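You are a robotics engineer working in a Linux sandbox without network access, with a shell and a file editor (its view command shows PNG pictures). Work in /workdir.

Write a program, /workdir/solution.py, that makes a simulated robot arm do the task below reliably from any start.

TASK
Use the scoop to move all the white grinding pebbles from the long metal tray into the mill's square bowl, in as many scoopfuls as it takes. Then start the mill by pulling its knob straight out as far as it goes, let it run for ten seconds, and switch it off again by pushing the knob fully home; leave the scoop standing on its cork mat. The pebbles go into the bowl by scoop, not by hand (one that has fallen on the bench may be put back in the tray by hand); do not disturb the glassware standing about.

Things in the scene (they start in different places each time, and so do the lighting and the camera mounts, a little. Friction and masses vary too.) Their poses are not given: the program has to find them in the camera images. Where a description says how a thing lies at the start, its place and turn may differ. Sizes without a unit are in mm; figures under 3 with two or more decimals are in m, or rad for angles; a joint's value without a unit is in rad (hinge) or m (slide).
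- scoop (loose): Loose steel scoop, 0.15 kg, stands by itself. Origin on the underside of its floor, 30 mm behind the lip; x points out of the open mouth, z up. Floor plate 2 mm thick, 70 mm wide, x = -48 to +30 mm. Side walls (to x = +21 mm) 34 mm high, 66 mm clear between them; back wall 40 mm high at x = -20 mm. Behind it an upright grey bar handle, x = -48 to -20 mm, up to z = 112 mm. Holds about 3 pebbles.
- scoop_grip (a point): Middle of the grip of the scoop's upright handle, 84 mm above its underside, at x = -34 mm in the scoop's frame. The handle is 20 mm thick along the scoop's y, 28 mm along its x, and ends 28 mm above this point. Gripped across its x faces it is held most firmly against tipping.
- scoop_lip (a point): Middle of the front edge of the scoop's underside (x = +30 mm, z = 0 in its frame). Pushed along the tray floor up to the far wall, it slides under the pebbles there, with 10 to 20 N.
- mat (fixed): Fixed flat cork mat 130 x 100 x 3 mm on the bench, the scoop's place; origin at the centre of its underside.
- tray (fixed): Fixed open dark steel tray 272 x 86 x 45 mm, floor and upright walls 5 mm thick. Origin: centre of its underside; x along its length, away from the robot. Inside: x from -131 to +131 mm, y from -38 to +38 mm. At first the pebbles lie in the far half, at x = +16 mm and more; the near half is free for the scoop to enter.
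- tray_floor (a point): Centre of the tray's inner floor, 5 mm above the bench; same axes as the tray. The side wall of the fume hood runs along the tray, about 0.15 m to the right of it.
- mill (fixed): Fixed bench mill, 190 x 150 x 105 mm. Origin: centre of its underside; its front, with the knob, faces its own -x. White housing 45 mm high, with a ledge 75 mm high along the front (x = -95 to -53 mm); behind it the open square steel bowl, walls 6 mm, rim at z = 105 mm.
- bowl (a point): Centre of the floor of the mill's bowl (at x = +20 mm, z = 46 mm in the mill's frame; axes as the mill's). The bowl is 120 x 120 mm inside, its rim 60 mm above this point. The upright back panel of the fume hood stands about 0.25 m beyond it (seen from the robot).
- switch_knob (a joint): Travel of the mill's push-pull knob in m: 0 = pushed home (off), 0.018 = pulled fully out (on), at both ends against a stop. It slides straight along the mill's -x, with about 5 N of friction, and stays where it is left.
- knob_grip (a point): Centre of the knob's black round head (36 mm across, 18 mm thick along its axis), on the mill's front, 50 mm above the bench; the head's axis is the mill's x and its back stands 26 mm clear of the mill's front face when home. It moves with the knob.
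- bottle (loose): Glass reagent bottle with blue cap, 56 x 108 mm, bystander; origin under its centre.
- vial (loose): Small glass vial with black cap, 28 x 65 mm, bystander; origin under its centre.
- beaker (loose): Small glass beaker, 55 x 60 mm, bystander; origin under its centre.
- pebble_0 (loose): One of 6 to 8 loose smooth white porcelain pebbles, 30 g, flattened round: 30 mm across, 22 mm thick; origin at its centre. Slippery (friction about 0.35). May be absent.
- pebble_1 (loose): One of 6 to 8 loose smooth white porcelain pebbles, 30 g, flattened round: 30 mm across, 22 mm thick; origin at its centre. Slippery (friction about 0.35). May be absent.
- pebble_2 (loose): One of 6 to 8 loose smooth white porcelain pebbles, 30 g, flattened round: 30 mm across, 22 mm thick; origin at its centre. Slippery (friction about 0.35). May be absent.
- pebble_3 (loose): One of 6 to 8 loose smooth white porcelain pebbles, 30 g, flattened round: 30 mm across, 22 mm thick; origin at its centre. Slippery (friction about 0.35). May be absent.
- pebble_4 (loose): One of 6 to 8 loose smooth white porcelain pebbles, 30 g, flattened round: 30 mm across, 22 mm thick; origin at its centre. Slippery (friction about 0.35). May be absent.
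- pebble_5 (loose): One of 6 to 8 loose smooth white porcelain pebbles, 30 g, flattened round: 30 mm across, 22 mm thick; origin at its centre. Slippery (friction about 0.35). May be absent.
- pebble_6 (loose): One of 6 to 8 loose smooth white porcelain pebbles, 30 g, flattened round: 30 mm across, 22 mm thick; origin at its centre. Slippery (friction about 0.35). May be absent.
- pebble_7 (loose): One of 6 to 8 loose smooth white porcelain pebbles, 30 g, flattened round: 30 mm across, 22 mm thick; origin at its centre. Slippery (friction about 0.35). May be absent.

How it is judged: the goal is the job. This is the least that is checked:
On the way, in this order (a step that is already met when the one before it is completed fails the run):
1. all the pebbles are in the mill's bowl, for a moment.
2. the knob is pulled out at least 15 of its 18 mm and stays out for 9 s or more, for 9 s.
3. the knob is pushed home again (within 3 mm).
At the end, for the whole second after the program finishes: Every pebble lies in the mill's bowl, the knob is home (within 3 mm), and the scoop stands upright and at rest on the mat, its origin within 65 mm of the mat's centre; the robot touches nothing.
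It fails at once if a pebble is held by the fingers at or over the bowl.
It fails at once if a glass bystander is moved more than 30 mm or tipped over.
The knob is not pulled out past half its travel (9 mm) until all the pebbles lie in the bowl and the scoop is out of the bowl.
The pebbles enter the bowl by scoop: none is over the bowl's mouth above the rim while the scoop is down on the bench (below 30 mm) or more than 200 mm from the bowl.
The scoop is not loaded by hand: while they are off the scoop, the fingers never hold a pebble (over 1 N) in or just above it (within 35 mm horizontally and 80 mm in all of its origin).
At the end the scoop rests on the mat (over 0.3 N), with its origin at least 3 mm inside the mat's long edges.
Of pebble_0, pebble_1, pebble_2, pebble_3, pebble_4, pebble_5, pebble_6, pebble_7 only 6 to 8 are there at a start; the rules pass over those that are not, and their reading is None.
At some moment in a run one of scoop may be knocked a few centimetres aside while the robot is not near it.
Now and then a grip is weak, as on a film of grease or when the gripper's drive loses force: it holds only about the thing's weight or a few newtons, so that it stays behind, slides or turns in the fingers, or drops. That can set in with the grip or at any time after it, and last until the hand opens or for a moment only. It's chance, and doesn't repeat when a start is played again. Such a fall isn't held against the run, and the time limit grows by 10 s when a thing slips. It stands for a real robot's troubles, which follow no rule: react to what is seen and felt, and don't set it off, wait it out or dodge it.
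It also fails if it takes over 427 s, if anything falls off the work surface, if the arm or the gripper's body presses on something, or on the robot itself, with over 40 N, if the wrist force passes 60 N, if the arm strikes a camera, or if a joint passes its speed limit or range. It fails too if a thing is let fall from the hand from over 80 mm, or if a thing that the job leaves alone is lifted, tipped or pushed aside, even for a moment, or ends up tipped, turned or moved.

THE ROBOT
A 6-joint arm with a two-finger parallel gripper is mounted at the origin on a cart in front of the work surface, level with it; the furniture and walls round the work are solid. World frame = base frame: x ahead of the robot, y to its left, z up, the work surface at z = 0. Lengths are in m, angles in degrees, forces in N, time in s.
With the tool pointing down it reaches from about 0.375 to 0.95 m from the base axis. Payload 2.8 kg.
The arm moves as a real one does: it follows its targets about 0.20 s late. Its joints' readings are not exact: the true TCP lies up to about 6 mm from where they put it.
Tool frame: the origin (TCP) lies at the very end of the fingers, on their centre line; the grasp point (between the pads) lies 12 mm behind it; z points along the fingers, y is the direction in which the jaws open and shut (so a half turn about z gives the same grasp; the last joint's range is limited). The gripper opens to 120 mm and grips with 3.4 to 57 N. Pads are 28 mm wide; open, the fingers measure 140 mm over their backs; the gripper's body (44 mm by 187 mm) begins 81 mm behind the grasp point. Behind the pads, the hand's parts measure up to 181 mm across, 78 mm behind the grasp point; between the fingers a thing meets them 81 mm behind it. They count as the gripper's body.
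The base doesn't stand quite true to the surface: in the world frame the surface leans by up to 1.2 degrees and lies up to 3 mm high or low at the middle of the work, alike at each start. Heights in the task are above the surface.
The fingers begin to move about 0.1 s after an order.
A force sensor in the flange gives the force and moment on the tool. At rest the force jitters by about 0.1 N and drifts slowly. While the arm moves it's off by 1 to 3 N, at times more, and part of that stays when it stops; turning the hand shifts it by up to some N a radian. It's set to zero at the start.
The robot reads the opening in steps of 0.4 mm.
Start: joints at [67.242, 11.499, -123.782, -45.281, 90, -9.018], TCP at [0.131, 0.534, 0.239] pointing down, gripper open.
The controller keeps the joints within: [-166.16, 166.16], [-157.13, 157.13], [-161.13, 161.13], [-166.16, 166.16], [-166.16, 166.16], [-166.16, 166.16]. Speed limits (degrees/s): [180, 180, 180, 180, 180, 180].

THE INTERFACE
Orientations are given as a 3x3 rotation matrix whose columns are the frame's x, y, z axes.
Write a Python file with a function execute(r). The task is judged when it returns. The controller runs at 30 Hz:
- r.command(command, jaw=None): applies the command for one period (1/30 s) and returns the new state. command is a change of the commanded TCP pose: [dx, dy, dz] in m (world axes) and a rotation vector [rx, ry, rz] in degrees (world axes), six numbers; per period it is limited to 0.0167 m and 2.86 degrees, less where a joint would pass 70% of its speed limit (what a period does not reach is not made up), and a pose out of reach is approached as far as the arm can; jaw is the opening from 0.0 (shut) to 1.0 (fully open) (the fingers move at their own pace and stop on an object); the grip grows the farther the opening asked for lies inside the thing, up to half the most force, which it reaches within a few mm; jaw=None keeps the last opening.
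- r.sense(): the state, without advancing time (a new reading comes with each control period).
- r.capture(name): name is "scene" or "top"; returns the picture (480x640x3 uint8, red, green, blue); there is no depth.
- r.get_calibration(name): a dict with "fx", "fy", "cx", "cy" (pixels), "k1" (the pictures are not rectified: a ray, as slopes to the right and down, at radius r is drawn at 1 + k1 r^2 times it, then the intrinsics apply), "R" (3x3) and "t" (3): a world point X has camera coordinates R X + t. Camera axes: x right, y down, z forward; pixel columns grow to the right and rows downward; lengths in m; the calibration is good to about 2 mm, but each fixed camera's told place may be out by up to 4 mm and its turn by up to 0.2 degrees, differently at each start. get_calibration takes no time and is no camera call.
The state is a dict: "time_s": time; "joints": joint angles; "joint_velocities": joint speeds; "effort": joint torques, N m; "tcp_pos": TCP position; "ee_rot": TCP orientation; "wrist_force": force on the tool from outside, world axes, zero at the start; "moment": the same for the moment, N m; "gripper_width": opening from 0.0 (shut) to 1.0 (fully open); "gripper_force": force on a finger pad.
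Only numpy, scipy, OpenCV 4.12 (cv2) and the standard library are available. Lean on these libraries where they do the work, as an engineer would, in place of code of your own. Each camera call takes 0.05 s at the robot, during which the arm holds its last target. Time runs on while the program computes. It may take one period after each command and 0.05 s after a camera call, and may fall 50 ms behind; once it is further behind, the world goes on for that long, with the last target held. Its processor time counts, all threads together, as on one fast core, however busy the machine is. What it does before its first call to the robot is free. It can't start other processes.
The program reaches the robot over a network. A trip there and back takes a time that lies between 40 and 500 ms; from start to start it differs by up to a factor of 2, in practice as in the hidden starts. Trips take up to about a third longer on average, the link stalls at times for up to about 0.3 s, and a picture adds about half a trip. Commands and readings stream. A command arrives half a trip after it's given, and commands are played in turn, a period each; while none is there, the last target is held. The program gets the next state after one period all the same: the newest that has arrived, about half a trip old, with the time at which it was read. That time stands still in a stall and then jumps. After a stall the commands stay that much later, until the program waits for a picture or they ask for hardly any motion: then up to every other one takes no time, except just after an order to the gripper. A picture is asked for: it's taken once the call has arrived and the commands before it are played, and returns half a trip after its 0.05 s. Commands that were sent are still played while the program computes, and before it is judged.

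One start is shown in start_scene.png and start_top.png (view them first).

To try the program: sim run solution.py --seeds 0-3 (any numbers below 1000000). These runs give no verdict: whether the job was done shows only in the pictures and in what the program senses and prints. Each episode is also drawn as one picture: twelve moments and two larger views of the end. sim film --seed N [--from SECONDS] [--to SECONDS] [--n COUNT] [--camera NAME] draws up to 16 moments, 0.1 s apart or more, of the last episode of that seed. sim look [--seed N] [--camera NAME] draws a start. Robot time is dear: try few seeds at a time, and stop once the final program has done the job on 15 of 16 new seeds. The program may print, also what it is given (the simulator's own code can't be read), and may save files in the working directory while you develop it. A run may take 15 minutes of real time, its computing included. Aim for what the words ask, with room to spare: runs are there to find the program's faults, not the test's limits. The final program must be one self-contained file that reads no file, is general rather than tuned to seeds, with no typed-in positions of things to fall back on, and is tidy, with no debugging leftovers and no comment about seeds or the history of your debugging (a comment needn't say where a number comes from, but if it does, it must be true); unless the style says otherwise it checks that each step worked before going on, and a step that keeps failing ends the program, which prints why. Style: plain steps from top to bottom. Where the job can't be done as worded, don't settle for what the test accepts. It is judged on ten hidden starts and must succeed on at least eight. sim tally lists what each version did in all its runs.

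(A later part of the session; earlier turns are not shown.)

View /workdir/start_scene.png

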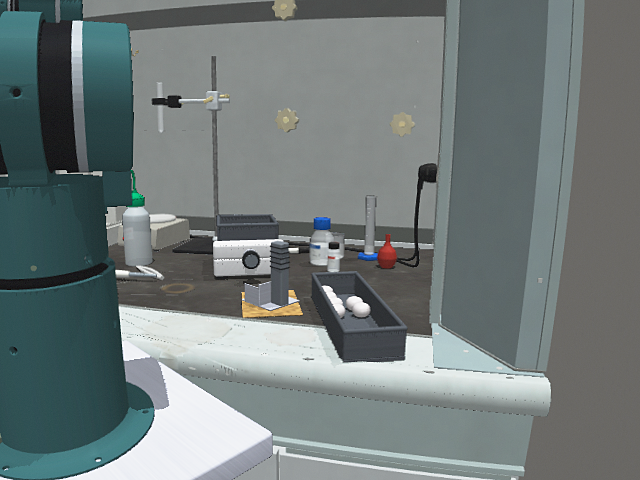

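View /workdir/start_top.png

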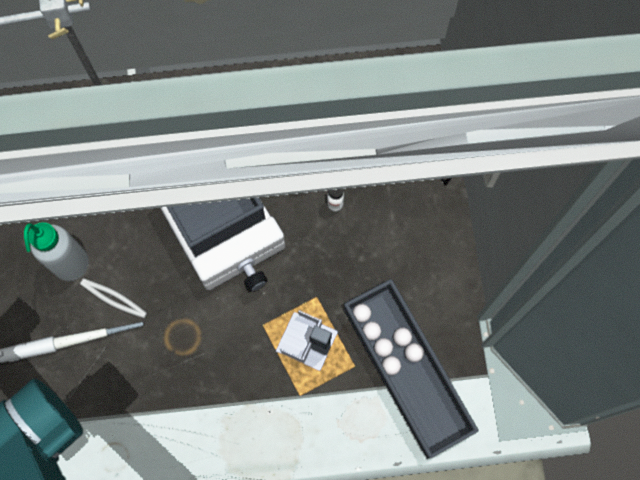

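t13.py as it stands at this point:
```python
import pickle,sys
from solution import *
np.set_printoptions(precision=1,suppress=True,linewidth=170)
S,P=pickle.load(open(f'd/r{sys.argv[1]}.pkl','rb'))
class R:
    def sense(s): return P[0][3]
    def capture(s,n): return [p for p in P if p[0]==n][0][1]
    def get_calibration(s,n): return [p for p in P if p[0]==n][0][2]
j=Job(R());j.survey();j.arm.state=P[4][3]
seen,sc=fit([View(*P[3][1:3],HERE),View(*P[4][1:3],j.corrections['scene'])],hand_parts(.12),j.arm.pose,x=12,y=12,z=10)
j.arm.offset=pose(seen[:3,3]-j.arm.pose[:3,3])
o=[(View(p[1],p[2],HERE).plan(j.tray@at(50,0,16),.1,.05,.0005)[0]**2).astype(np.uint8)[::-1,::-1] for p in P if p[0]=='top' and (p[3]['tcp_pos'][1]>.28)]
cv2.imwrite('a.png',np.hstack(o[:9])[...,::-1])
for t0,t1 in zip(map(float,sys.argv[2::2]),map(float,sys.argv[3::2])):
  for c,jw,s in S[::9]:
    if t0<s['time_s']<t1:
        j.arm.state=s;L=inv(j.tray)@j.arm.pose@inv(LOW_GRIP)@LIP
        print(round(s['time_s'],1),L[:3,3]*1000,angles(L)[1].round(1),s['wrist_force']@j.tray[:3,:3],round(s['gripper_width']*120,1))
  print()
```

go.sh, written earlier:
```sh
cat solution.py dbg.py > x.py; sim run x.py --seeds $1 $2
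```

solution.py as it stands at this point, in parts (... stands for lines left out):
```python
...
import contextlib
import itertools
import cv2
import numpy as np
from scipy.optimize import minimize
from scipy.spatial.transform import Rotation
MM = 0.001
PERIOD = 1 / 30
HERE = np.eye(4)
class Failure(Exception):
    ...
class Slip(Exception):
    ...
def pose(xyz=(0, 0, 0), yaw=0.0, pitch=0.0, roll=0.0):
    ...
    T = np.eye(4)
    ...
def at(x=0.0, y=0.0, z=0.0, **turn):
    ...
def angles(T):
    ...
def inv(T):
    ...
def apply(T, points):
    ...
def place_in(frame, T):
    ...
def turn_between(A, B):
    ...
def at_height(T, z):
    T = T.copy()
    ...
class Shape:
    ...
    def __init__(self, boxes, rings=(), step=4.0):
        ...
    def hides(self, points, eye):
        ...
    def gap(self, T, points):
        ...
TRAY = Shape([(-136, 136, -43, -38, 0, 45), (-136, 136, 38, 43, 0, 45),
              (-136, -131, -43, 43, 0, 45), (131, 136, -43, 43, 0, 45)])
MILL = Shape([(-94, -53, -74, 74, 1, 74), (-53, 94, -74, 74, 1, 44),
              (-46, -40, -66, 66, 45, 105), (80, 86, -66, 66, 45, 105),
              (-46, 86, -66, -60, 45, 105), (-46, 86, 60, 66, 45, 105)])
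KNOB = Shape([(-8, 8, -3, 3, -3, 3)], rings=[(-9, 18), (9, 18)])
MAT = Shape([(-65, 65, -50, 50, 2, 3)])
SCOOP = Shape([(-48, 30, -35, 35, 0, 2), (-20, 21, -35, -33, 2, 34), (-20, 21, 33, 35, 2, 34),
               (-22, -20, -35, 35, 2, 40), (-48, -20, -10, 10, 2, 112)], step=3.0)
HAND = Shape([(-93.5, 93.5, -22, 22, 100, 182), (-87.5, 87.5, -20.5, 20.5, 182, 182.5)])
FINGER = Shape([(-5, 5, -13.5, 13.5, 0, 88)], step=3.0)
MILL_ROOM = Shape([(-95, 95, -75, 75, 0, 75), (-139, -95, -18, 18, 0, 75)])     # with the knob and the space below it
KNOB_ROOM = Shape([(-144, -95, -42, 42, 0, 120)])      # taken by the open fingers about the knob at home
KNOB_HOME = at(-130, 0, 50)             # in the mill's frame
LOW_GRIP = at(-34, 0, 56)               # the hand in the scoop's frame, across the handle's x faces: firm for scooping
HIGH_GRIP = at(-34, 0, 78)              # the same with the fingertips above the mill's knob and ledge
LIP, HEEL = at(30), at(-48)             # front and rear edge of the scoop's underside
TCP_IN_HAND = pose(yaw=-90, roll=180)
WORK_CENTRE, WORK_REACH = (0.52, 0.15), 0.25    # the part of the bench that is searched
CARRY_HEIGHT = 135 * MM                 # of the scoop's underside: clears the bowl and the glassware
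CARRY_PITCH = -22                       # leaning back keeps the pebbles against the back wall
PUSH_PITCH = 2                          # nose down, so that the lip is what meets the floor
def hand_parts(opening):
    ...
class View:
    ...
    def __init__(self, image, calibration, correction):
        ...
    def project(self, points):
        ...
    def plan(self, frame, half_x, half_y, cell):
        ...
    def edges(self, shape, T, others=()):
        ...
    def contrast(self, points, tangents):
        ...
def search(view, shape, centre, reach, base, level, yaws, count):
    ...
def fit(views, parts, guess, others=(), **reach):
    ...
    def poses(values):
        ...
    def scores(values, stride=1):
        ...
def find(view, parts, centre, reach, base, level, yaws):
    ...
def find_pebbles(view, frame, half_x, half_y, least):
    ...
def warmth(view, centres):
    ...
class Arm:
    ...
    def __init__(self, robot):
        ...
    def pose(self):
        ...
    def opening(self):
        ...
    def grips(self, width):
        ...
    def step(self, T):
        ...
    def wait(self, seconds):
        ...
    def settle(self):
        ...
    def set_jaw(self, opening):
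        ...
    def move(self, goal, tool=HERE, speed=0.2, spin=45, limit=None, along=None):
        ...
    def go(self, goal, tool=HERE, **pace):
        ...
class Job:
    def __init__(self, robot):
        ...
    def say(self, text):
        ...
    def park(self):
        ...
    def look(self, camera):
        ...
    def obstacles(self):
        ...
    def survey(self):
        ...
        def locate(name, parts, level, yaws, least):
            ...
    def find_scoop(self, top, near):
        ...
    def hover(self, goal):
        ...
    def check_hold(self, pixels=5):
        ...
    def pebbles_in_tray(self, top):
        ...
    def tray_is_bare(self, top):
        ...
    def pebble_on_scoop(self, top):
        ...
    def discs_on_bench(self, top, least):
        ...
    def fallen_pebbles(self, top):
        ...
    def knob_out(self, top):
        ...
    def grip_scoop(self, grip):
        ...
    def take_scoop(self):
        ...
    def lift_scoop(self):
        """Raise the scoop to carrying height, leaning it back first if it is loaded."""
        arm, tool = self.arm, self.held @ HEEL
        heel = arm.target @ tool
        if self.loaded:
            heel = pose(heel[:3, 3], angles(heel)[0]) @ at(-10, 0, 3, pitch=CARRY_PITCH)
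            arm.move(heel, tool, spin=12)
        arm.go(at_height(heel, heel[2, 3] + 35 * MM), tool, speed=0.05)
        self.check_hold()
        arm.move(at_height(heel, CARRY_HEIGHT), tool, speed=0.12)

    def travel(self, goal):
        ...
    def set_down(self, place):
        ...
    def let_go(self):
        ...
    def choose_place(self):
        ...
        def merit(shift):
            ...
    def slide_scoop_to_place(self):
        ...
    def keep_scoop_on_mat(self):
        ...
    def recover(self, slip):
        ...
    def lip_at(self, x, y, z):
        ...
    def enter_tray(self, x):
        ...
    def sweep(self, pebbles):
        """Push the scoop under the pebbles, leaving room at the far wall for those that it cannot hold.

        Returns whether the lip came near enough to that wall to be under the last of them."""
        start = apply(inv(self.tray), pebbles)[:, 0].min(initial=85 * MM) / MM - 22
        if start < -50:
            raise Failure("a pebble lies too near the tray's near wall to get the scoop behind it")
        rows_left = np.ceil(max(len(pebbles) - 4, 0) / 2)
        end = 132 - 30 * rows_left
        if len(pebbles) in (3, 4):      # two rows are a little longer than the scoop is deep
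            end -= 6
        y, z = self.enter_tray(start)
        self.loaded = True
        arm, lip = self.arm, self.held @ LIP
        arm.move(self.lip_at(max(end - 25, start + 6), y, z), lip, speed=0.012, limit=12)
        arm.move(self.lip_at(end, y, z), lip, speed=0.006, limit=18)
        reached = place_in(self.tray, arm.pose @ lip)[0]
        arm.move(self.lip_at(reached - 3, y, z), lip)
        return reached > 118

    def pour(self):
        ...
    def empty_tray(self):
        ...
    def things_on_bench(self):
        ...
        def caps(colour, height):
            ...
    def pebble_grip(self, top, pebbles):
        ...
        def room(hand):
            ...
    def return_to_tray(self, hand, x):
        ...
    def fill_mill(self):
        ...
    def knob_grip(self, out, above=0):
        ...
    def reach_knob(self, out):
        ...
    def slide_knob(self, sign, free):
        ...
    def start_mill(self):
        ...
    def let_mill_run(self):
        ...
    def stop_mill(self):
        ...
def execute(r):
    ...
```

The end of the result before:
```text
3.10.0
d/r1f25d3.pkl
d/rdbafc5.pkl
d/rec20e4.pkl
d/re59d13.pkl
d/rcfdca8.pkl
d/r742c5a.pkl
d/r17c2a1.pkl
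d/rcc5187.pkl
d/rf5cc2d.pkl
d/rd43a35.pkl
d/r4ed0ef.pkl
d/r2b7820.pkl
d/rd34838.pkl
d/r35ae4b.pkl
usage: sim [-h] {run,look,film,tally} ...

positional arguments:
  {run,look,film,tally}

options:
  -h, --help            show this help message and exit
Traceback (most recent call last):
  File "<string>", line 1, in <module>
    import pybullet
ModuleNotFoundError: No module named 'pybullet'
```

```bash
cd /workdir && nproc && cat > bench.py <<'EOF'
"""My own rough model of tray, scoop and pebbles, for comparing sweeps."""
import mujoco, numpy as np, sys
from scipy.spatial.transform import Rotation as Ro
def box(x0,x1,y0,y1,z0,z1,extra=''):
    return f'<geom type="box" pos="{(x0+x1)/2e3} {(y0+y1)/2e3} {(z0+z1)/2e3}" size="{(x1-x0)/2e3} {(y1-y0)/2e3} {(z1-z0)/2e3}" {extra}/>'
class B:
    def __init__(s,seed,n=None):
        g=s.g=np.random.default_rng(seed); s.n=n or g.integers(6,9); mu=g.uniform(.28,.5)
        peb=''
        for i in range(s.n):
            x=110-32.5*(i//2)+g.uniform(-1,1); y=(19.5 if i%2 else -19.5)+g.uniform(-1.5,1.5)
            peb+=f'<body pos="{x/1e3} {y/1e3} .016"><freejoint/><geom type="ellipsoid" size=".015 .015 .011" mass=".03" priority="1" condim="6" friction="{mu} .002 .0003"/></body>'
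        tray=''.join(box(*b) for b in [(-136,136,-43,43,-20,5),(-136,136,-53,-38,0,45),(-136,136,38,53,0,45),(131,146,-43,43,0,45)])
        sc=''.join(box(b[0]-30,b[1]-30,*b[2:]) for b in [(-48,30,-35,35,0,2),(-20,21,-35,-33,2,34),(-20,21,33,35,2,34),(-22,-20,-35,35,2,40),(-48,-20,-10,10,2,112)])
        J=''.join(f'<joint type="slide" axis="{a}" armature="3" damping="150"/>' for a in('1 0 0','0 1 0','0 0 1'))+'<joint type="hinge" axis="0 0 1" armature=".02" damping="2"/><joint type="hinge" axis="0 1 0" armature=".02" damping="2"/>'
        s.m=mujoco.MjModel.from_xml_string(f'''<mujoco><option timestep=".002" cone="elliptic" impratio="5" integrator="implicitfast"/><default><geom solref=".005 1" friction=".5"/></default>
<worldbody>{tray}<body gravcomp="1" pos="0 0 0">{J}<inertial pos="-.04 0 .03" mass=".15" diaginertia="1e-4 1e-4 1e-4"/>{sc}</body>{peb}</worldbody></mujoco>''')
        s.d=mujoco.MjData(s.m); s.K=np.array([3000,3000,8000,60,60.]); s.bias=np.array([g.uniform(-2,2),g.uniform(-2,2),0,g.uniform(-.7,.7),0])
        s.t=np.array([-30,0,80,0,2.]); s.d.qpos[:5]=s.si(s.t); s.gone=set(); s.peak=0; s.lag=int(g.uniform(.25,.8)*30); s.time=0; s.hist=[np.zeros(3)]*40;s.ph=[s.t]*40
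        for _ in range(15): s.step(s.t)
    def si(s,t): t=t+s.bias; return np.r_[t[:3]/1e3,np.radians(t[3:])]
    def step(s,t):
        s.t=np.array(t,float); q=s.si(s.t)
        for _ in range(17):
            s.d.qfrc_applied[:5]=s.K*(q-s.d.qpos[:5]); mujoco.mj_step(s.m,s.d)
        F=s.d.qfrc_constraint[:3].copy(); s.peak=max(s.peak,np.linalg.norm(F)); s.hist.append(F); s.time+=1/30
        s.ph.append(np.r_[s.d.qpos[:3]*1e3,np.degrees(s.d.qpos[3:5])]-s.bias)
    @property
    def force(s): return s.hist[-1-s.lag]
    @property
    def pose(s): return s.ph[-1-s.lag].copy()
    def move(s,goal,v=50,spin=12,limit=None,extra=24):
        a=s.t.copy(); goal=np.array(goal,float); n=max(3,round(30*max(np.linalg.norm((goal-a)[:3])/v,abs(goal-a)[3:].max()/spin)))
        for k in list(np.arange(1,n+1)/n)+[1]*(extra if limit else 0):
            s.step(a+k*(goal-a))
            if limit and np.linalg.norm(s.force)>limit:
                s.move(s.pose,25); return True
        return False
    def wait(s,T):
        for _ in range(round(T*30)): s.step(s.t)
    def peb(s): return np.array([s.d.qpos[5+7*i:8+7*i]*1e3 for i in range(s.n) if i not in s.gone]).reshape(-1,3)
    def heel(s,hx,hz,pitch,y=0):   # lip pose for a heel place
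        p=np.radians(pitch); return [hx+78*np.cos(p),y,hz-78*np.sin(p),0,pitch]
    def carry(s):
        t=s.t.copy(); t[2]+=35; s.move(t,50); s.wait(.5); t[2]+=80; s.move(t,120)
        for dy in (30,-30): t[1]+=dy; s.move(t,100);s.wait(.3)
        got=lost=0
        for i in range(s.n):
            if i in s.gone: continue
            p=s.d.qpos[5+7*i:8+7*i]*1e3
            if p[2]>80: got+=1
            elif abs(p[1])>40 or p[0]>133 or p[2]<0: lost+=1
            else: continue
            s.gone.add(i); s.d.qpos[5+7*i:8+7*i]=(-1-.1*i,0,0)
            s.m.geom_contype[9+i]=s.m.geom_conaffinity[9+i]=0; s.m.body_gravcomp[2+i]=1; s.d.qvel[5+6*i:11+6*i]=0
        return got,lost
def episode(a):
    f,seed=a; b=B(seed); seq=[b.n]; lost=0; T=0
    while len(b.peb()) and len(seq)<9:
        P=b.peb(); start=min(P[:,0].min(),85)-22
        b.move([start,0,60,0,2],300,100); b.move([start,0,8,0,2],60); b.move([start+6,0,4.9,0,2],12); t0=b.time
        f(b,len(P),start); T+=b.time-t0
        g,l=b.carry(); lost+=l; seq.append(len(b.peb()))
    return seq,lost,b.peak,T
def compare(fs,seeds):
    from multiprocessing import Pool
    import collections
    with Pool() as p:
        for f in fs:
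            R=p.map(episode,[(f,k) for k in seeds],1)
            c=collections.Counter(len(r[0])-1 for r in R)
            print(getattr(f,'__name__',None) or f.keywords,'\n   cycles',sorted(c.items()),'mean %.2f'%np.mean([len(r[0])-1 for r in R]),'lost',sum(r[1] for r in R),'peak %.0f/%.0f'%(np.median([r[2] for r in R]),max(r[2] for r in R)),'sweep s %.0f'%np.mean([r[3] for r in R]),'worst',max((r[0] for r in R),key=len),flush=True)
Z=4.9
def endof(n): return 132-30*np.ceil(max(n-4,0)/2)-(6 if n in(3,4) else 0)
def old(b,n,start):
    end=endof(n)
    b.move([max(end-25,start+6),0,Z,0,2],12,limit=12); b.move([end,0,Z,0,2],6,limit=18)
    x=b.pose[0]-3; b.move([x,0,Z,0,2],30); b.move(b.heel(x-88,Z+5.7,-22),1e3)
if __name__=='__main__': compare([old],range(40))
EOF
time python3 bench.py
```

```text
4
old 
   cycles [(2, 40)] mean 2.00 lost 0 peak 12/26 sweep s 23 worst [np.int64(8), 4, 0]

real	0m23.041s
user	1m26.527s
sys	0m0.107s
```

```bash
cd /workdir && python3 - <<'EOF'
s=open('bench.py').read()
s=s.replace('''mu=g.uniform(.28,.5)''','''mu=g.uniform(*CFG['mu']); roll=CFG['roll']''').replace('friction="{mu} .002 .0003"','friction="{mu} .005 {roll}"').replace('class B:',"CFG=dict(mu=(.28,.5),roll=.0003,shape='e')\nclass B:")
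s=s.replace('''<geom type="ellipsoid" size=".015 .015 .011" mass''','''<geom {shape} mass''').replace("        peb=''\n","        peb=''; shape='type=\"ellipsoid\" size=\".015 .015 .011\"' if CFG['shape']=='e' else 'type=\"mesh\" mesh=\"p\"'\n        V=' '.join(f'{.015*np.cos(e)*np.cos(a)} {.015*np.cos(e)*np.sin(a)} {.0115*np.sin(e)}' for e in np.radians([-72,-48,-24,0,24,48,72]) for a in np.arange(12)*np.pi/6)\n")
s=s.replace('<default>','<asset><mesh name="p" vertex="{V}"/></asset><default>')
open('bench.py','w').write(s)
EOF
cat > b1.py <<'EOF'
from bench import *
for c in [dict(roll=.002),dict(roll=.004),dict(roll=.002,mu=(.5,.8)),dict(shape='m',roll=.0003,mu=(.28,.5))]:
    CFG.update(c);print(CFG);compare([old],range(32))
EOF
time python3 b1.py
```

```text
{'mu': (0.28, 0.5), 'roll': 0.002, 'shape': 'e'}
old 
   cycles [(2, 32)] mean 2.00 lost 0 peak 17/23 sweep s 23 worst [np.int64(8), 4, 0]
{'mu': (0.28, 0.5), 'roll': 0.004, 'shape': 'e'}
old 
   cycles [(2, 32)] mean 2.00 lost 0 peak 14/24 sweep s 23 worst [np.int64(8), 4, 0]
{'mu': (0.5, 0.8), 'roll': 0.002, 'shape': 'e'}
old 
   cycles [(2, 26), (3, 6)] mean 2.19 lost 0 peak 17/27 sweep s 25 worst [np.int64(8), 4, 1, 0]
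{'mu': (0.28, 0.5), 'roll': 0.0003, 'shape': 'm'}
old 
   cycles [(2, 29), (3, 3)] mean 2.09 lost 0 peak 17/23 sweep s 23 worst [np.int64(8), 4, 2, 0]

real	1m23.385s
user	5m17.671s
sys	0m0.172s
```

```bash
cd /workdir && python3 - <<'EOF'
s=open('bench.py').read()
s=s.replace("s.n=n or g.integers(6,9);","pat=PAT[seed%len(PAT)] if CFG.get('pat') else None; s.n=len(pat) if pat else int(g.integers(6,9));")
s=s.replace("""            peb+=f'<body pos="{x/1e3} {y/1e3} .016">""","""            e=''
            if pat:
                x,y=np.array(pat[i][:2])+g.uniform(-.7,.7,2); e=f'euler="{pat[i][2]} {pat[i][3]} 0"' if len(pat[i])>2 else ''
            peb+=f'<body pos="{x/1e3} {y/1e3} {.02 if e else .016}" {e}>""")
s=s.replace("class B:","""PAT=[[(115,22),(115,-19),(91,8),(85,-22),(63,0),(52,25,70,0),(41,-21)],
[(115,22),(115,-20),(94,3),(85,-23),(71,26,80,0),(63,-6)],
[(115,22),(115,-22),(92,2),(83,26,80,0),(67,-17)],
[(115,22),(115,-22),(96,0),(70,13),(76,-22)],
[(115,22),(115,-22),(96,0),(72,22),(84,-22,0,70)],
[(115,22),(115,-22),(96,0),(77,22),(77,-22)],
[(115,22),(115,-22),(96,0),(77,22),(77,-22),(57,0)],
[(115,22),(115,-22),(96,0),(77,22)]]
class B:""",1)
s=s.replace('solref=".005 1" friction=".5"','solref="{CFG.get("soft",.005)} 1" friction=".5"')
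open('bench.py','w').write(s)
EOF
cat > b1.py <<'EOF'
from bench import *
for c in [dict(pat=1,roll=.0003),dict(roll=.002),dict(roll=.002,soft=.015),dict(roll=.002,soft=.005,mu=(.5,.8)),dict(shape='m',roll=.0003,mu=(.28,.5))]:
    CFG.update(c);print(CFG);compare([old],range(32))
EOF
time python3 b1.py
```

```text
{'mu': (0.28, 0.5), 'roll': 0.0003, 'shape': 'e', 'pat': 1}
old 
   cycles [(1, 4), (2, 20), (3, 7), (4, 1)] mean 2.16 lost 0 peak 19/38 sweep s 22 worst [5, 5, 4, 1, 0]
{'mu': (0.28, 0.5), 'roll': 0.002, 'shape': 'e', 'pat': 1}
old 
   cycles [(1, 3), (2, 18), (3, 10), (4, 1)] mean 2.28 lost 0 peak 19/45 sweep s 22 worst [7, 7, 5, 2, 0]
{'mu': (0.28, 0.5), 'roll': 0.002, 'shape': 'e', 'pat': 1, 'soft': 0.015}
old 
   cycles [(1, 4), (2, 24), (3, 4)] mean 2.00 lost 0 peak 9/10 sweep s 21 worst [7, 5, 2, 0]
{'mu': (0.5, 0.8), 'roll': 0.002, 'shape': 'e', 'pat': 1, 'soft': 0.005}
old 
   cycles [(1, 4), (2, 22), (3, 6)] mean 2.06 lost 0 peak 19/23 sweep s 21 worst [7, 5, 2, 0]
{'mu': (0.28, 0.5), 'roll': 0.0003, 'shape': 'm', 'pat': 1, 'soft': 0.005}
old 
   cycles [(1, 4), (2, 14), (3, 10), (4, 1), (5, 3)] mean 2.53 lost 0 peak 23/42 sweep s 24 worst [5, 5, 5, 5, 3, 0]

real	1m13.222s
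user	4m35.994s
sys	0m0.270s
```

```bash
cd /workdir && cat > b2.py <<'EOF'
from bench import *
import bench
from functools import partial
def push(b,end,start,lim=18):
    if end-25>start+6 and b.move([end-25,0,Z,0,2],12,limit=12): pass
    return b.move([end,0,Z,0,2],6,limit=lim)
def new(b,n,start,back=3,ret=10,bites=1,peck=0,pecks=2,extra=0,lim=18,curl=0,adv=0,fast=0):
    end=min(endof(n)+extra,132)
    st=push(b,end,start,lim)
    for k in range(pecks if peck else 0):
        x=b.pose[0]
        if x>end-4: break
        b.move([x-peck,0,Z,0,2],30); b.move([end,0,Z,0,2],8,limit=lim)
    for k in range(bites-1):
        x=b.pose[0]
        if x>end-4: break
        b.move(b.heel(x-78-back,Z+3.7,-curl),1e3,limit=lim,extra=0); 
        if adv: b.move(b.heel(x-78+adv,Z+3.7,-curl),6,limit=lim)
        t=b.t.copy();t[0]-=12;b.move(t,30)
        b.move([x-15,0,Z,0,2],30); b.move([end,0,Z,0,2],8,limit=lim)
    x=b.pose[0]-back; b.move([x,0,Z,0,2],30); b.move(b.heel(x-78-ret,Z+5.7,-22),1e3)
def ep(a):
    f,seed=a
    CFG.update([dict(shape='e',roll=.0005,mu=(.28,.5)),dict(shape='e',roll=.002,mu=(.3,.7)),dict(shape='m',roll=.0003,mu=(.28,.5))][seed%3],pat=seed%5>0)
    return bench._ep(a)
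bench._ep=bench.episode; bench.episode=ep
if __name__=='__main__':
  compare([partial(new,**k) for k in [dict(back=3),dict(back=0,ret=0),dict(back=0,ret=-5),dict(extra=10),dict(peck=10),dict(peck=25),dict(bites=3,curl=12),dict(bites=3,curl=8,adv=10),dict(lim=28)]],range(72))
EOF
time python3 b2.py
```

```text
{'back': 3} 
   cycles [(1, 7), (2, 50), (3, 11), (4, 2), (5, 1), (6, 1)] mean 2.21 lost 0 peak 19/32 sweep s 23 worst [7, 7, 7, 6, 3, 2, 0]
{'back': 0, 'ret': 0} 
   cycles [(1, 7), (2, 52), (3, 11), (4, 2)] mean 2.11 lost 0 peak 16/35 sweep s 22 worst [5, 5, 5, 3, 0]
{'back': 0, 'ret': -5} 
   cycles [(1, 7), (2, 54), (3, 10), (4, 1)] mean 2.07 lost 0 peak 16/50 sweep s 22 worst [7, 7, 5, 2, 0]
{'extra': 10} 
   cycles [(1, 7), (2, 48), (3, 12), (4, 4), (5, 1)] mean 2.22 lost 0 peak 19/46 sweep s 24 worst [6, 5, 5, 5, 4, 0]
{'peck': 10} 
   cycles [(1, 7), (2, 56), (3, 6), (4, 1), (5, 2)] mean 2.10 lost 0 peak 20/34 sweep s 24 worst [5, 5, 5, 4, 2, 0]
{'peck': 25} 
   cycles [(1, 7), (2, 52), (3, 9), (4, 2), (8, 2)] mean 2.25 lost 0 peak 20/44 sweep s 27 worst [5, 5, 5, 5, 5, 5, 5, 5, 3]
{'bites': 3, 'curl': 12} 
   cycles [(1, 7), (2, 55), (3, 6), (4, 2), (5, 1), (8, 1)] mean 2.17 lost 0 peak 20/32 sweep s 27 worst [5, 5, 5, 5, 5, 5, 5, 4, 2]
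{'bites': 3, 'curl': 8, 'adv': 10} 
   cycles [(1, 7), (2, 56), (3, 6), (4, 1), (7, 1), (8, 1)] mean 2.17 lost 0 peak 20/32 sweep s 29 worst [5, 3, 3, 3, 3, 3, 3, 3, 3]
{'lim': 28} 
   cycles [(1, 7), (2, 57), (3, 7), (4, 1)] mean 2.03 lost 0 peak 20/55 sweep s 22 worst [7, 6, 5, 3, 0]

real	6m39.497s
user	25m31.763s
sys	0m0.307s
```

```bash
cd /workdir && cat > b3.py <<'EOF'
from bench import *
from b2 import push
from functools import partial
from multiprocessing import Pool
def lipmove(b,x,pitch,dz=0,y=0,**k):  # heel on the floor, lip at x
    return b.move([x,y,Z+dz+(2.7+78*np.sin(np.radians(-pitch)) if pitch<0 else 0),0,pitch],**k)
def s_old(b,end,start):
    push(b,end,start); x=b.pose[0]-3; b.move([x,0,Z,0,2],30); b.move(b.heel(x-88,Z+5.7,-22),1e3)
def s_curl(b,end,start,adv=0,p=10,fin=0,lim=18):
    push(b,end,start); x=b.pose[0]
    lipmove(b,min(x+adv,131),-p,v=30,spin=6,limit=lim+6,extra=0)
    lipmove(b,min(b.t[0]+fin,125),-22,dz=3,v=1e3)
def s_dither(b,end,start,ay=0,az=0,ax=0,aw=0,f=1.5,T=4):
    if push(b,end,start,12) or b.pose[0]<end-4:
        x=b.pose[0]; xt=x
        for k in range(T*30):
            w=np.sin(k/30*2*np.pi*f); xt=min(xt+.2,end,b.pose[0]+8)
            b.step([xt+ax*w,ay*w,Z+az*(1-np.cos(k/30*2*np.pi*f))/2,aw*w,2])
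        b.move([b.pose[0],0,Z,0,2],25)
    x=b.pose[0]; lipmove(b,x-3,-22,dz=3,v=1e3)
def one(a):
    f,seed=a
    CFG.update([dict(shape='e',roll=.0005,mu=(.28,.5)),dict(shape='e',roll=.002,mu=(.3,.7)),dict(shape='m',roll=.0003,mu=(.28,.5))][seed%3],pat=1)
    b=B(seed);P=b.peb(); start=min(P[:,0].min(),85)-22
    b.move([start,0,60,0,2],300,100); b.move([start,0,8,0,2],60); b.move([start+6,0,4.9,0,2],12)
    f(b,endof(len(P)),start); return (*b.carry(),b.peak)
def test(fs,N=96):
    with Pool() as p:
        for f in fs:
            R=np.array(p.map(one,[(f,k) for k in range(N)],2))
            print(f.func.__name__,f.keywords,'\n    yield',np.bincount(R[:,0].astype(int)),'mean %.2f'%R[:,0].mean(),'by pattern',R[:,0].reshape(-1,8).mean(0).round(1),'lost',R[:,1].sum(),'peak %.0f/%.0f'%(np.median(R[:,2]),R[:,2].max()),flush=True)
P=partial
if __name__=='__main__':
  test([P(s_old),P(s_curl),P(s_curl,adv=6),P(s_curl,adv=12),P(s_curl,adv=6,fin=12),P(s_dither),P(s_dither,ay=3),P(s_dither,az=4),P(s_dither,az=8,f=.8),P(s_dither,ax=3),P(s_dither,aw=3)])
EOF
time python3 b3.py
```

```text
s_old {} 
    yield [10 16 23 26 21] mean 2.33 by pattern [1.5 2.9 1.8 2.6 0.9 2.  3.  4. ] lost 0.0 peak 17/36
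s_curl {} 
    yield [ 6 19 24 25 22] mean 2.40 by pattern [1.5 3.  1.8 2.7 1.2 2.  3.  4. ] lost 0.0 peak 15/36
s_curl {'adv': 6} 
    yield [ 4 13 28 29 22] mean 2.54 by pattern [1.8 3.1 1.9 2.7 1.3 2.3 3.2 4. ] lost 0.0 peak 15/36
s_curl {'adv': 12} 
    yield [ 0  4 30 35 27] mean 2.89 by pattern [2.1 3.7 2.4 2.8 2.1 2.5 3.6 4. ] lost 1.0 peak 17/36
s_curl {'adv': 6, 'fin': 12} 
    yield [ 4 13 28 29 22] mean 2.54 by pattern [1.8 3.1 1.9 2.7 1.3 2.3 3.2 4. ] lost 11.0 peak 22/39
s_dither {} 
    yield [ 0  7 32 31 26] mean 2.79 by pattern [1.6 3.8 2.7 2.7 2.1 2.3 3.6 3.7] lost 0.0 peak 15/39
s_dither {'ay': 3} 
    yield [ 0  5 35 31 25] mean 2.79 by pattern [1.8 3.7 2.4 2.7 2.1 2.3 3.5 3.8] lost 0.0 peak 20/61
s_dither {'az': 4} 
    yield [ 0  3 40 30 23] mean 2.76 by pattern [1.8 3.6 2.4 2.7 2.  2.4 3.5 3.7] lost 0.0 peak 14/28
s_dither {'az': 8, 'f': 0.8} 
    yield [ 0  4 37 32 23] mean 2.77 by pattern [1.8 3.7 2.5 2.8 2.  2.4 3.4 3.7] lost 0.0 peak 14/29
s_dither {'ax': 3} 
    yield [ 0  5 32 33 26] mean 2.83 by pattern [1.8 3.7 2.6 2.7 2.2 2.4 3.7 3.7] lost 0.0 peak 22/63
s_dither {'aw': 3} 
    yield [ 0  7 35 32 22] mean 2.72 by pattern [1.8 3.7 2.3 2.7 1.8 2.4 3.3 3.8] lost 0.0 peak 18/41

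real	5m38.182s
user	21m37.763s
sys	0m0.334s
```

```bash
cd /workdir && cat > b4.py <<'EOF'
from b3 import *
def s_c(b,end,start,adv=12,p=8,lim=18,lim2=24,fin=-3,only=0,v=5,cap=128,rep=1):
    st=push(b,end,start,lim); x=b.pose[0]
    if not only or x<end-4:
      for k in range(rep):
        if k:
            x=b.pose[0]
            if x>end-2: break
            lipmove(b,x-10,2,v=30); b.move([end,0,Z,0,2],6,limit=lim); x=b.pose[0]
        lipmove(b,max(min(x+adv,cap),x-3),-p,v=v,spin=6,limit=lim2)
    lipmove(b,b.pose[0]+fin,-22,dz=3,v=1e3)
def s_up(b,end,start,h=4,lim=12,lim2=24,adv=15):
    st=push(b,end,start,lim); x=b.pose[0]
    if x<end-3: b.move([min(x+adv,end),0,Z+h,0,2],4,limit=lim2)
    lipmove(b,b.pose[0]-3,-22,dz=3,v=1e3)
if __name__=='__main__':
  test([P(s_c),P(s_c,p=3),P(s_c,p=3,adv=18),P(s_c,adv=18),P(s_c,only=1),P(s_c,lim=12,adv=16,p=5),P(s_c,p=5,fin=-8),P(s_c,p=5,rep=2),P(s_up),P(s_up,h=8,adv=20)])
EOF
time python3 b4.py
```

```text
s_c {} 
    yield [ 0  2 28 39 27] mean 2.95 by pattern [2.2 3.7 2.6 2.8 2.2 2.6 3.6 4. ] lost 0.0 peak 15/36
s_c {'p': 3} 
    yield [ 0  3 26 40 27] mean 2.95 by pattern [2.1 3.7 2.7 2.8 2.1 2.7 3.6 4. ] lost 0.0 peak 15/36
s_c {'p': 3, 'adv': 18} 
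    yield [ 0  2 24  8 33 29] mean 3.66 by pattern [2.2 4.2 3.9 4.1 2.5 4.1 4.2 4. ] lost 0.0 peak 16/36
s_c {'adv': 18} 
    yield [ 0  0 28 22 28 17  1] mean 3.39 by pattern [2.2 4.  3.7 3.8 2.3 3.2 3.8 4. ] lost 0.0 peak 18/36
s_c {'only': 1} 
    yield [ 0  6 36 32 22] mean 2.73 by pattern [1.8 3.5 2.3 2.7 2.  2.2 3.3 4. ] lost 0.0 peak 15/36
s_c {'lim': 12, 'adv': 16, 'p': 5} 
    yield [ 0  4 43 29 17  3] mean 2.71 by pattern [2.1 3.6 2.4 2.8 1.9 2.2 3.  3.7] lost 0.0 peak 14/27
s_c {'p': 5, 'fin': -8} 
    yield [ 0  2 28 39 27] mean 2.95 by pattern [2.2 3.7 2.7 2.8 2.2 2.5 3.6 4. ] lost 0.0 peak 15/36
s_c {'p': 5, 'rep': 2} 
    yield [ 0  0 19 48 29] mean 3.10 by pattern [2.2 3.8 2.8 2.8 2.7 2.9 3.6 4. ] lost 2.0 peak 15/36
s_up {} 
    yield [ 0 10 40 29 17] mean 2.55 by pattern [1.6 3.5 2.2 2.6 1.8 2.1 2.9 3.7] lost 0.0 peak 14/31
s_up {'h': 8, 'adv': 20} 
    yield [ 0  9 42 30 15] mean 2.53 by pattern [1.6 3.4 2.2 2.5 1.8 2.2 2.8 3.7] lost 0.0 peak 14/27

real	6m8.742s
user	23m28.958s
sys	0m0.316s
```

```bash
cd /workdir && cat > b5.py <<'EOF'
from b4 import *
import b2
def full(b,n,start,**k): s_c(b,endof(n),start,**k)
if __name__=='__main__':
  compare([P(full,p=4,lim2=22,cap=127,fin=-6),P(full,p=4,lim2=22,cap=127,fin=-6,only=1),P(full,p=4,lim2=22,cap=127,fin=-15),P(full,p=4,lim2=18,cap=127,fin=-6)],range(120))
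EOF
time python3 b5.py
```

```text
{'p': 4, 'lim2': 22, 'cap': 127, 'fin': -6} 
   cycles [(1, 12), (2, 90), (3, 18)] mean 2.05 lost 0 peak 16/36 sweep s 26 worst [5, 5, 3, 0]
{'p': 4, 'lim2': 22, 'cap': 127, 'fin': -6, 'only': 1} 
   cycles [(1, 12), (2, 90), (3, 18)] mean 2.05 lost 0 peak 16/36 sweep s 22 worst [5, 5, 3, 0]
{'p': 4, 'lim2': 22, 'cap': 127, 'fin': -15} 
   cycles [(1, 12), (2, 88), (3, 19), (4, 1)] mean 2.08 lost 0 peak 16/36 sweep s 27 worst [5, 5, 5, 4, 0]
{'p': 4, 'lim2': 18, 'cap': 127, 'fin': -6} 
   cycles [(1, 12), (2, 85), (3, 21), (4, 2)] mean 2.11 lost 0 peak 16/36 sweep s 27 worst [5, 5, 5, 2, 0]

real	4m38.888s
user	18m25.491s
sys	0m0.224s
```

```bash
cd /workdir && cp solution.py d/v17.py && python3 - <<'EOF'
s=open('solution.py').read()
s=s.replace("""        arm.move(self.lip_at(reached - 3, y, z), lip)
        return reached > 118
""","""        # Pushing on while the lip rises lifts the nearest pebbles out of any arch that they have wedged into.
        heel = self.lip_at(min(reached + 12, 127), y, z) @ inv(LIP) @ HEEL
        arm.move(heel @ at(pitch=-6), self.held @ HEEL, speed=0.005, spin=4, limit=22)
        return reached > 118
""")
s=s.replace("@ at(-10, 0, 3, pitch=CARRY_PITCH)","@ at(-3, 0, 3, pitch=CARRY_PITCH)")
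open('solution.py','w').write(s)
EOF
sh go.sh 106-107
```

```text
seed 106: ran (273.77 s, 7.88 s of it while the program computed)
  peaks (forces smoothed over 0.04 s; joint_speed as a share of its limit): {'wrist_N': 27.41, 'joint_speed': 0.44}
  printed:
    log 69b66d
      0.0 s  8 pebbles seen in the tray   [F 0]
     70.7 s  4 pebbles seen in the tray   [F 22]
    112.8 s  3 pebbles seen in the tray   [F 23]
    160.0 s  0 pebbles seen in the tray   [F 23]
    177.4 s  no pebble is left   [F 5]
    177.4 s  moving the scoop to its place on the mat   [F 0]
    195.1 s  the scoop has moved or is not gripped well   [F 3]
    200.1 s  moving the scoop to its place on the mat   [F 4]
    251.5 s  the mill is on   [F 29]
    270.0 s  the mill is off   [F 16]
    270.0 s  done   [F 0]
seed 107: ran (214.43 s, 6.72 s of it while the program computed)
  peaks (forces smoothed over 0.04 s; joint_speed as a share of its limit): {'wrist_N': 23.88, 'joint_speed': 0.36}
  printed:
    log cba556
      0.0 s  8 pebbles seen in the tray   [F 0]
     71.3 s  4 pebbles seen in the tray   [F 20]
    119.8 s  0 pebbles seen in the tray   [F 20]
    138.1 s  no pebble is left   [F 24]
    138.1 s  moving the scoop to its place on the mat   [F 0]
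    191.3 s  the mill is on   [F 25]
    210.6 s  the mill is off   [F 23]
    210.6 s  done   [F 0]
seed 106 drawn, picture: /workdir/pics/film_75_106.png
seed 107 drawn, picture: /workdir/pics/film_75_107.png
2 run
```

```bash
cd /workdir && cat > flt.py <<'EOF'
import sys,re
for l in sys.stdin:
    v=[float(x) for x in re.findall(r'-?\d+\.?\d*',l)]
    if len(v)>8 and v[3]<40 and abs(v[2])<15 and v[1]>float(sys.argv[1]): print(l,end='')
EOF
python3 t13.py 69b66d 86 100 134 145 | python3 flt.py 90
```

View /workdir/a.png

View /workdir/pics/film_75_106.png

```text
90.4 [90.3 -4.8  3.7] 3.1 [-19.3  -1.6   4. ] 28.0
90.7 [90.5 -5.3  3.2] 3.4 [-21.   -1.8   5. ] 28.0
91.0 [90.3 -5.3  3.1] 3.4 [-17.3  -1.6   2.6] 28.0
91.9 [90.1 -5.9  3.3] 3.1 [-14.3  -2.2   0.2] 28.0
92.2 [90.5 -5.5  3.9] 2.4 [-14.3  -2.9   0.4] 28.0
92.5 [91.1 -5.4  4.8] 1.6 [-16.1  -2.5   0.7] 28.0
92.8 [92.  -5.2  5.8] 0.8 [-16.6  -2.5   0.7] 28.0
93.1 [103.1  -4.   11.3] -1.7 [-1.6 -3.8 -2.1] 27.7
93.4 [101.   -3.3  11.9] -2.6 [-0.5 -2.4 -1.3] 27.7
93.7 [101.4  -3.2  13.1] -3.4 [-0.5 -2.7 -1.7] 27.7
94.0 [102.   -3.   13.8] -4.0 [-0.5 -3.  -1.6] 27.7
94.3 [102.1  -3.   13.9] -4.0 [-0.2 -3.1 -1.6] 27.7
94.6 [102.1  -3.   13.9] -4.0 [-0.2 -3.1 -1.6] 27.7
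94.9 [102.4  -2.9  14.3] -4.2 [-1.4 -3.5 -2.6] 27.7
95.0 [101.9  -3.   15.8] -5.2 [-0.8 -2.5 -0.9] 27.7
95.5 [100.6  -3.1  21.2] -8.7 [-0.5 -2.9 -0.8] 27.7
95.8 [99.2 -3.  25.5] -11.7 [-0.5 -3.  -2. ] 27.7
96.1 [97.4 -3.1 30.6] -15.2 [-1.5 -3.4 -1.1] 27.7
96.3 [95.4 -3.1 35.8] -18.7 [-0.5 -2.9 -0.2] 27.7
96.7 [93.4 -3.1 39.7] -21.5 [-1.1 -3.  -1. ] 27.7
134.2 [104.7  -4.    4. ] 2.0 [-1.  -2.3 -0.7] 27.7
134.5 [105.7  -3.9   3.6] 2.1 [-2.8 -3.2 -1.7] 27.7
134.9 [107.8  -4.1   3.8] 2.1 [-2.7 -2.8 -2.2] 27.7
135.2 [110.3  -4.    4. ] 2.0 [-2.7 -3.7 -1.9] 27.7
135.5 [112.1  -4.    4.1] 2.0 [-1.9 -3.4 -2.2] 27.7
135.8 [113.6  -4.2   4.1] 2.0 [-3.  -2.7 -1.5] 27.7
136.1 [114.3  -4.8   4. ] 2.2 [-6.3 -2.6  1.6] 27.7
136.4 [114.8  -5.5   4. ] 2.4 [-10.5  -2.1   4.1] 28.0
136.7 [115.1  -5.9   3.6] 2.5 [-12.8  -3.1   5.2] 28.0
137.0 [115.4  -6.1   3. ] 2.7 [-15.9  -2.9   5.2] 28.0
137.3 [115.5  -6.3   2.4] 3.0 [-17.2  -3.1   5.2] 28.0
137.6 [115.7  -6.5   1.8] 3.2 [-19.4  -2.2   5.9] 28.0
137.9 [115.8  -6.7   1.3] 3.4 [-21.5  -2.3   6.3] 28.0
138.2 [115.5  -6.8   1.1] 3.5 [-16.9  -2.1   3.6] 28.0
138.5 [115.2  -7.    1.1] 3.6 [-12.9  -2.2   1.7] 28.0
138.8 [115.2  -6.5   1.1] 3.4 [-12.1  -2.8   0.1] 28.0
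139.0 [115.5  -6.    1.6] 2.7 [-13.7  -3.5  -1.3] 28.0
139.3 [115.9  -5.7   2.2] 2.0 [-14.2  -3.3  -1.5] 28.0
139.7 [116.4  -5.5   3. ] 1.2 [-14.9  -3.   -1.7] 28.0
140.0 [129.9  -3.7   9.7] -1.6 [ 0.9 -2.7  0.9] 27.7
140.3 [126.   -4.5   9.9] -2.2 [-1.  -2.5 -1.1] 27.7
140.5 [125.4  -4.8  10.5] -2.7 [-0.1 -3.  -0.1] 27.7
140.9 [126.4  -4.5  11.7] -3.5 [-1.4 -3.5  1.3] 27.7
141.1 [127.1  -4.3  12.2] -4.0 [-1.2 -3.7  1.7] 27.7
141.5 [127.3  -4.2  12.3] -4.0 [-1.4 -3.1  1.4] 27.7
141.8 [127.3  -4.2  12.3] -4.0 [-1.4 -3.4  1.7] 27.7
142.1 [127.4  -3.9  13.2] -4.7 [-0.6 -4.2  0.5] 27.7
142.3 [126.   -3.7  17. ] -7.5 [-0.1 -2.3 -1.2] 27.7
142.6 [124.6  -4.   22.3] -10.9 [-0.6 -2.5 -1.5] 27.7
143.0 [123.   -4.2  28.2] -14.7 [-1.3 -3.4 -1.7] 27.7
143.3 [121.1  -4.3  33.7] -18.4 [-0.5 -3.  -1.9] 27.7
143.6 [119.1  -4.2  37.7] -21.2 [-1.5 -2.5 -2. ] 27.7
143.9 [119.   -4.1  39. ] -22.0 [-0.3 -2.8 -1. ] 27.7
144.2 [118.6  -3.3  39.5] -22.0 [-1.4 -2.5 -2. ] 27.7
```

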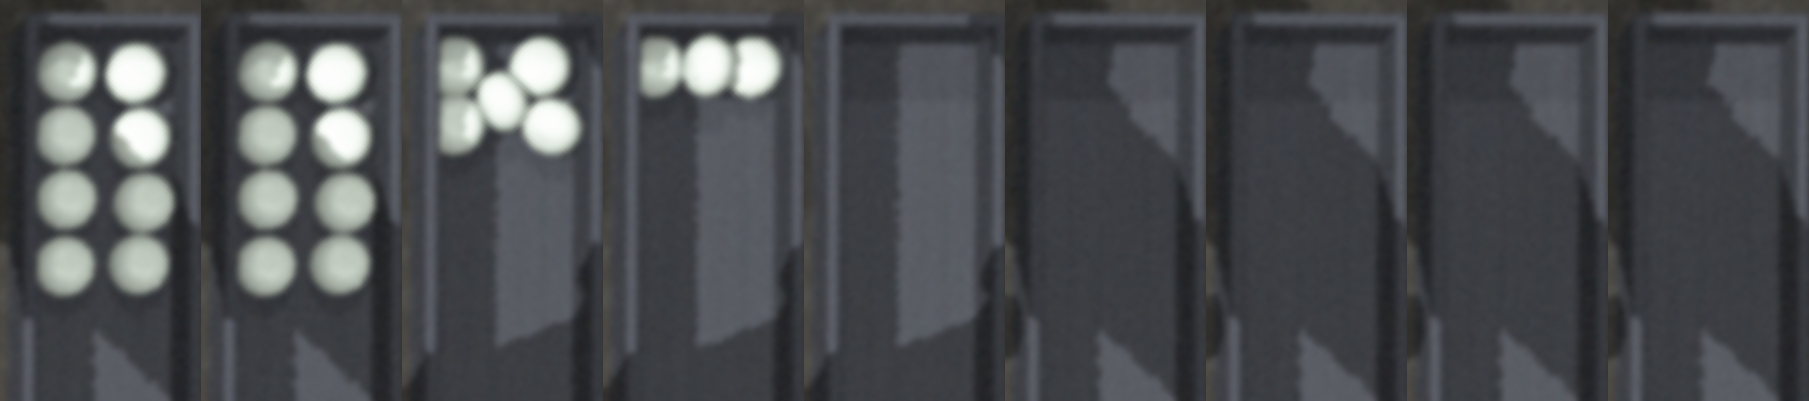

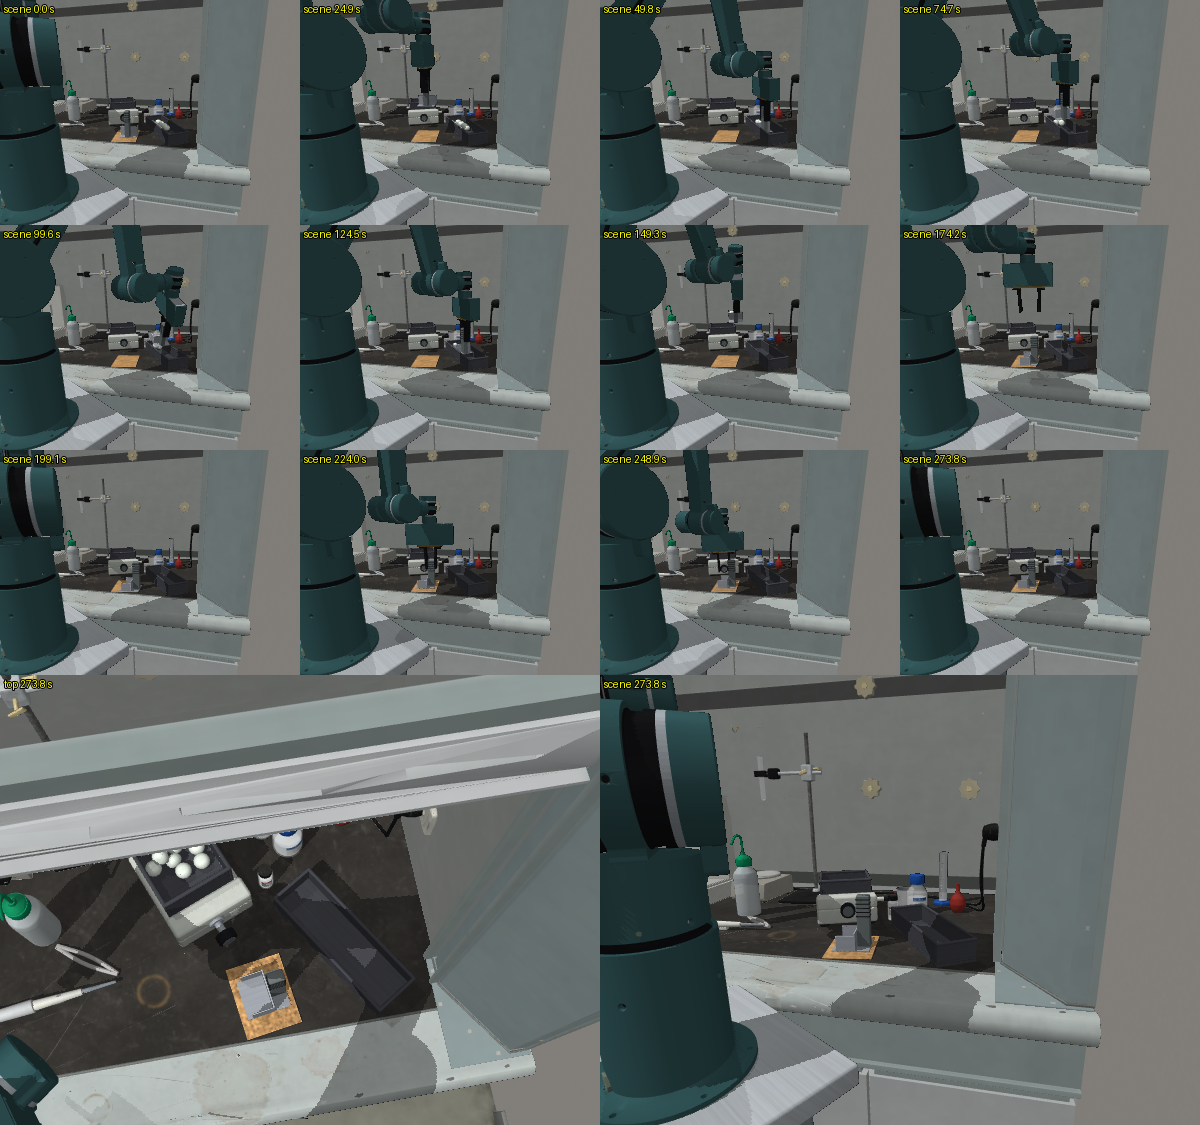

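```bash
cd /workdir && sim run solution.py --seeds 200-205
```

```text
seed 200: ran (179.48 s, 5.98 s of it while the program computed)
  peaks (forces smoothed over 0.04 s; joint_speed as a share of its limit): {'wrist_N': 27.38, 'joint_speed': 0.39}
  printed:
      0.0 s  7 pebbles seen in the tray
     70.5 s  4 pebbles seen in the tray
    118.1 s  0 pebbles seen in the tray
    135.8 s  no pebble is left
    157.6 s  the mill is on
    176.3 s  the mill is off
    176.3 s  done
seed 201: ran (219.69 s, 6.39 s of it while the program computed)
  peaks (forces smoothed over 0.04 s; joint_speed as a share of its limit): {'wrist_N': 27.51, 'joint_speed': 0.39}
  printed:
      0.0 s  8 pebbles seen in the tray
     70.7 s  4 pebbles seen in the tray
    118.7 s  0 pebbles seen in the tray
    136.8 s  no pebble is left
    136.8 s  moving the scoop to its place on the mat
    193.4 s  the mill is on
    216.0 s  the mill is off
    216.0 s  done
seed 202: ran (256.87 s, 7.16 s of it while the program computed)
  peaks (forces smoothed over 0.04 s; joint_speed as a share of its limit): {'wrist_N': 26.64, 'joint_speed': 0.39}
  printed:
      0.0 s  8 pebbles seen in the tray
     69.1 s  4 pebbles seen in the tray
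    111.3 s  2 pebbles seen in the tray
    165.8 s  0 pebbles seen in the tray
    183.2 s  no pebble is left
    183.2 s  moving the scoop to its place on the mat
    235.1 s  the mill is on
    253.8 s  the mill is off
    253.8 s  done
seed 203: ran (212.47 s, 6.41 s of it while the program computed)
  peaks (forces smoothed over 0.04 s; joint_speed as a share of its limit): {'wrist_N': 28.8, 'joint_speed': 0.38}
  printed:
      0.0 s  6 pebbles seen in the tray
     73.1 s  2 pebbles seen in the tray
    120.0 s  0 pebbles seen in the tray
    137.7 s  no pebble is left
    137.7 s  moving the scoop to its place on the mat
    190.2 s  the mill is on
    209.0 s  the mill is off
    209.0 s  done
seed 204: ran (210.78 s, 6.7 s of it while the program computed)
  peaks (forces smoothed over 0.04 s; joint_speed as a share of its limit): {'wrist_N': 31.94, 'joint_speed': 0.39}
  printed:
      0.0 s  7 pebbles seen in the tray
     70.8 s  4 pebbles seen in the tray
    116.8 s  0 pebbles seen in the tray
    134.5 s  no pebble is left
    134.5 s  moving the scoop to its place on the mat
    188.5 s  the mill is on
    207.5 s  the mill is off
    207.5 s  done
seed 205: ran (304.97 s, 8.67 s of it while the program computed)
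  peaks (forces smoothed over 0.04 s; joint_speed as a share of its limit): {'wrist_N': 30.11, 'joint_speed': 0.37}
  printed:
      0.0 s  7 pebbles seen in the tray
     23.4 s  slip: the fingers are 6 mm apart with 0 N
     30.5 s  7 pebbles seen in the tray
     94.9 s  6 pebbles seen in the tray
    141.6 s  3 pebbles seen in the tray
    188.6 s  0 pebbles seen in the tray
    207.4 s  no pebble is left
    207.4 s  moving the scoop to its place on the mat
    225.5 s  the scoop has moved or is not gripped well
    230.5 s  moving the scoop to its place on the mat
    282.2 s  the mill is on
    301.3 s  the mill is off
    301.3 s  done
seed 200 drawn, picture: /workdir/pics/film_81_200.png
seed 201 drawn, picture: /workdir/pics/film_81_201.png
seed 202 drawn, picture: /workdir/pics/film_81_202.png
seed 203 drawn, picture: /workdir/pics/film_81_203.png
seed 204 drawn, picture: /workdir/pics/film_81_204.png
seed 205 drawn, picture: /workdir/pics/film_81_205.png
6 run
```

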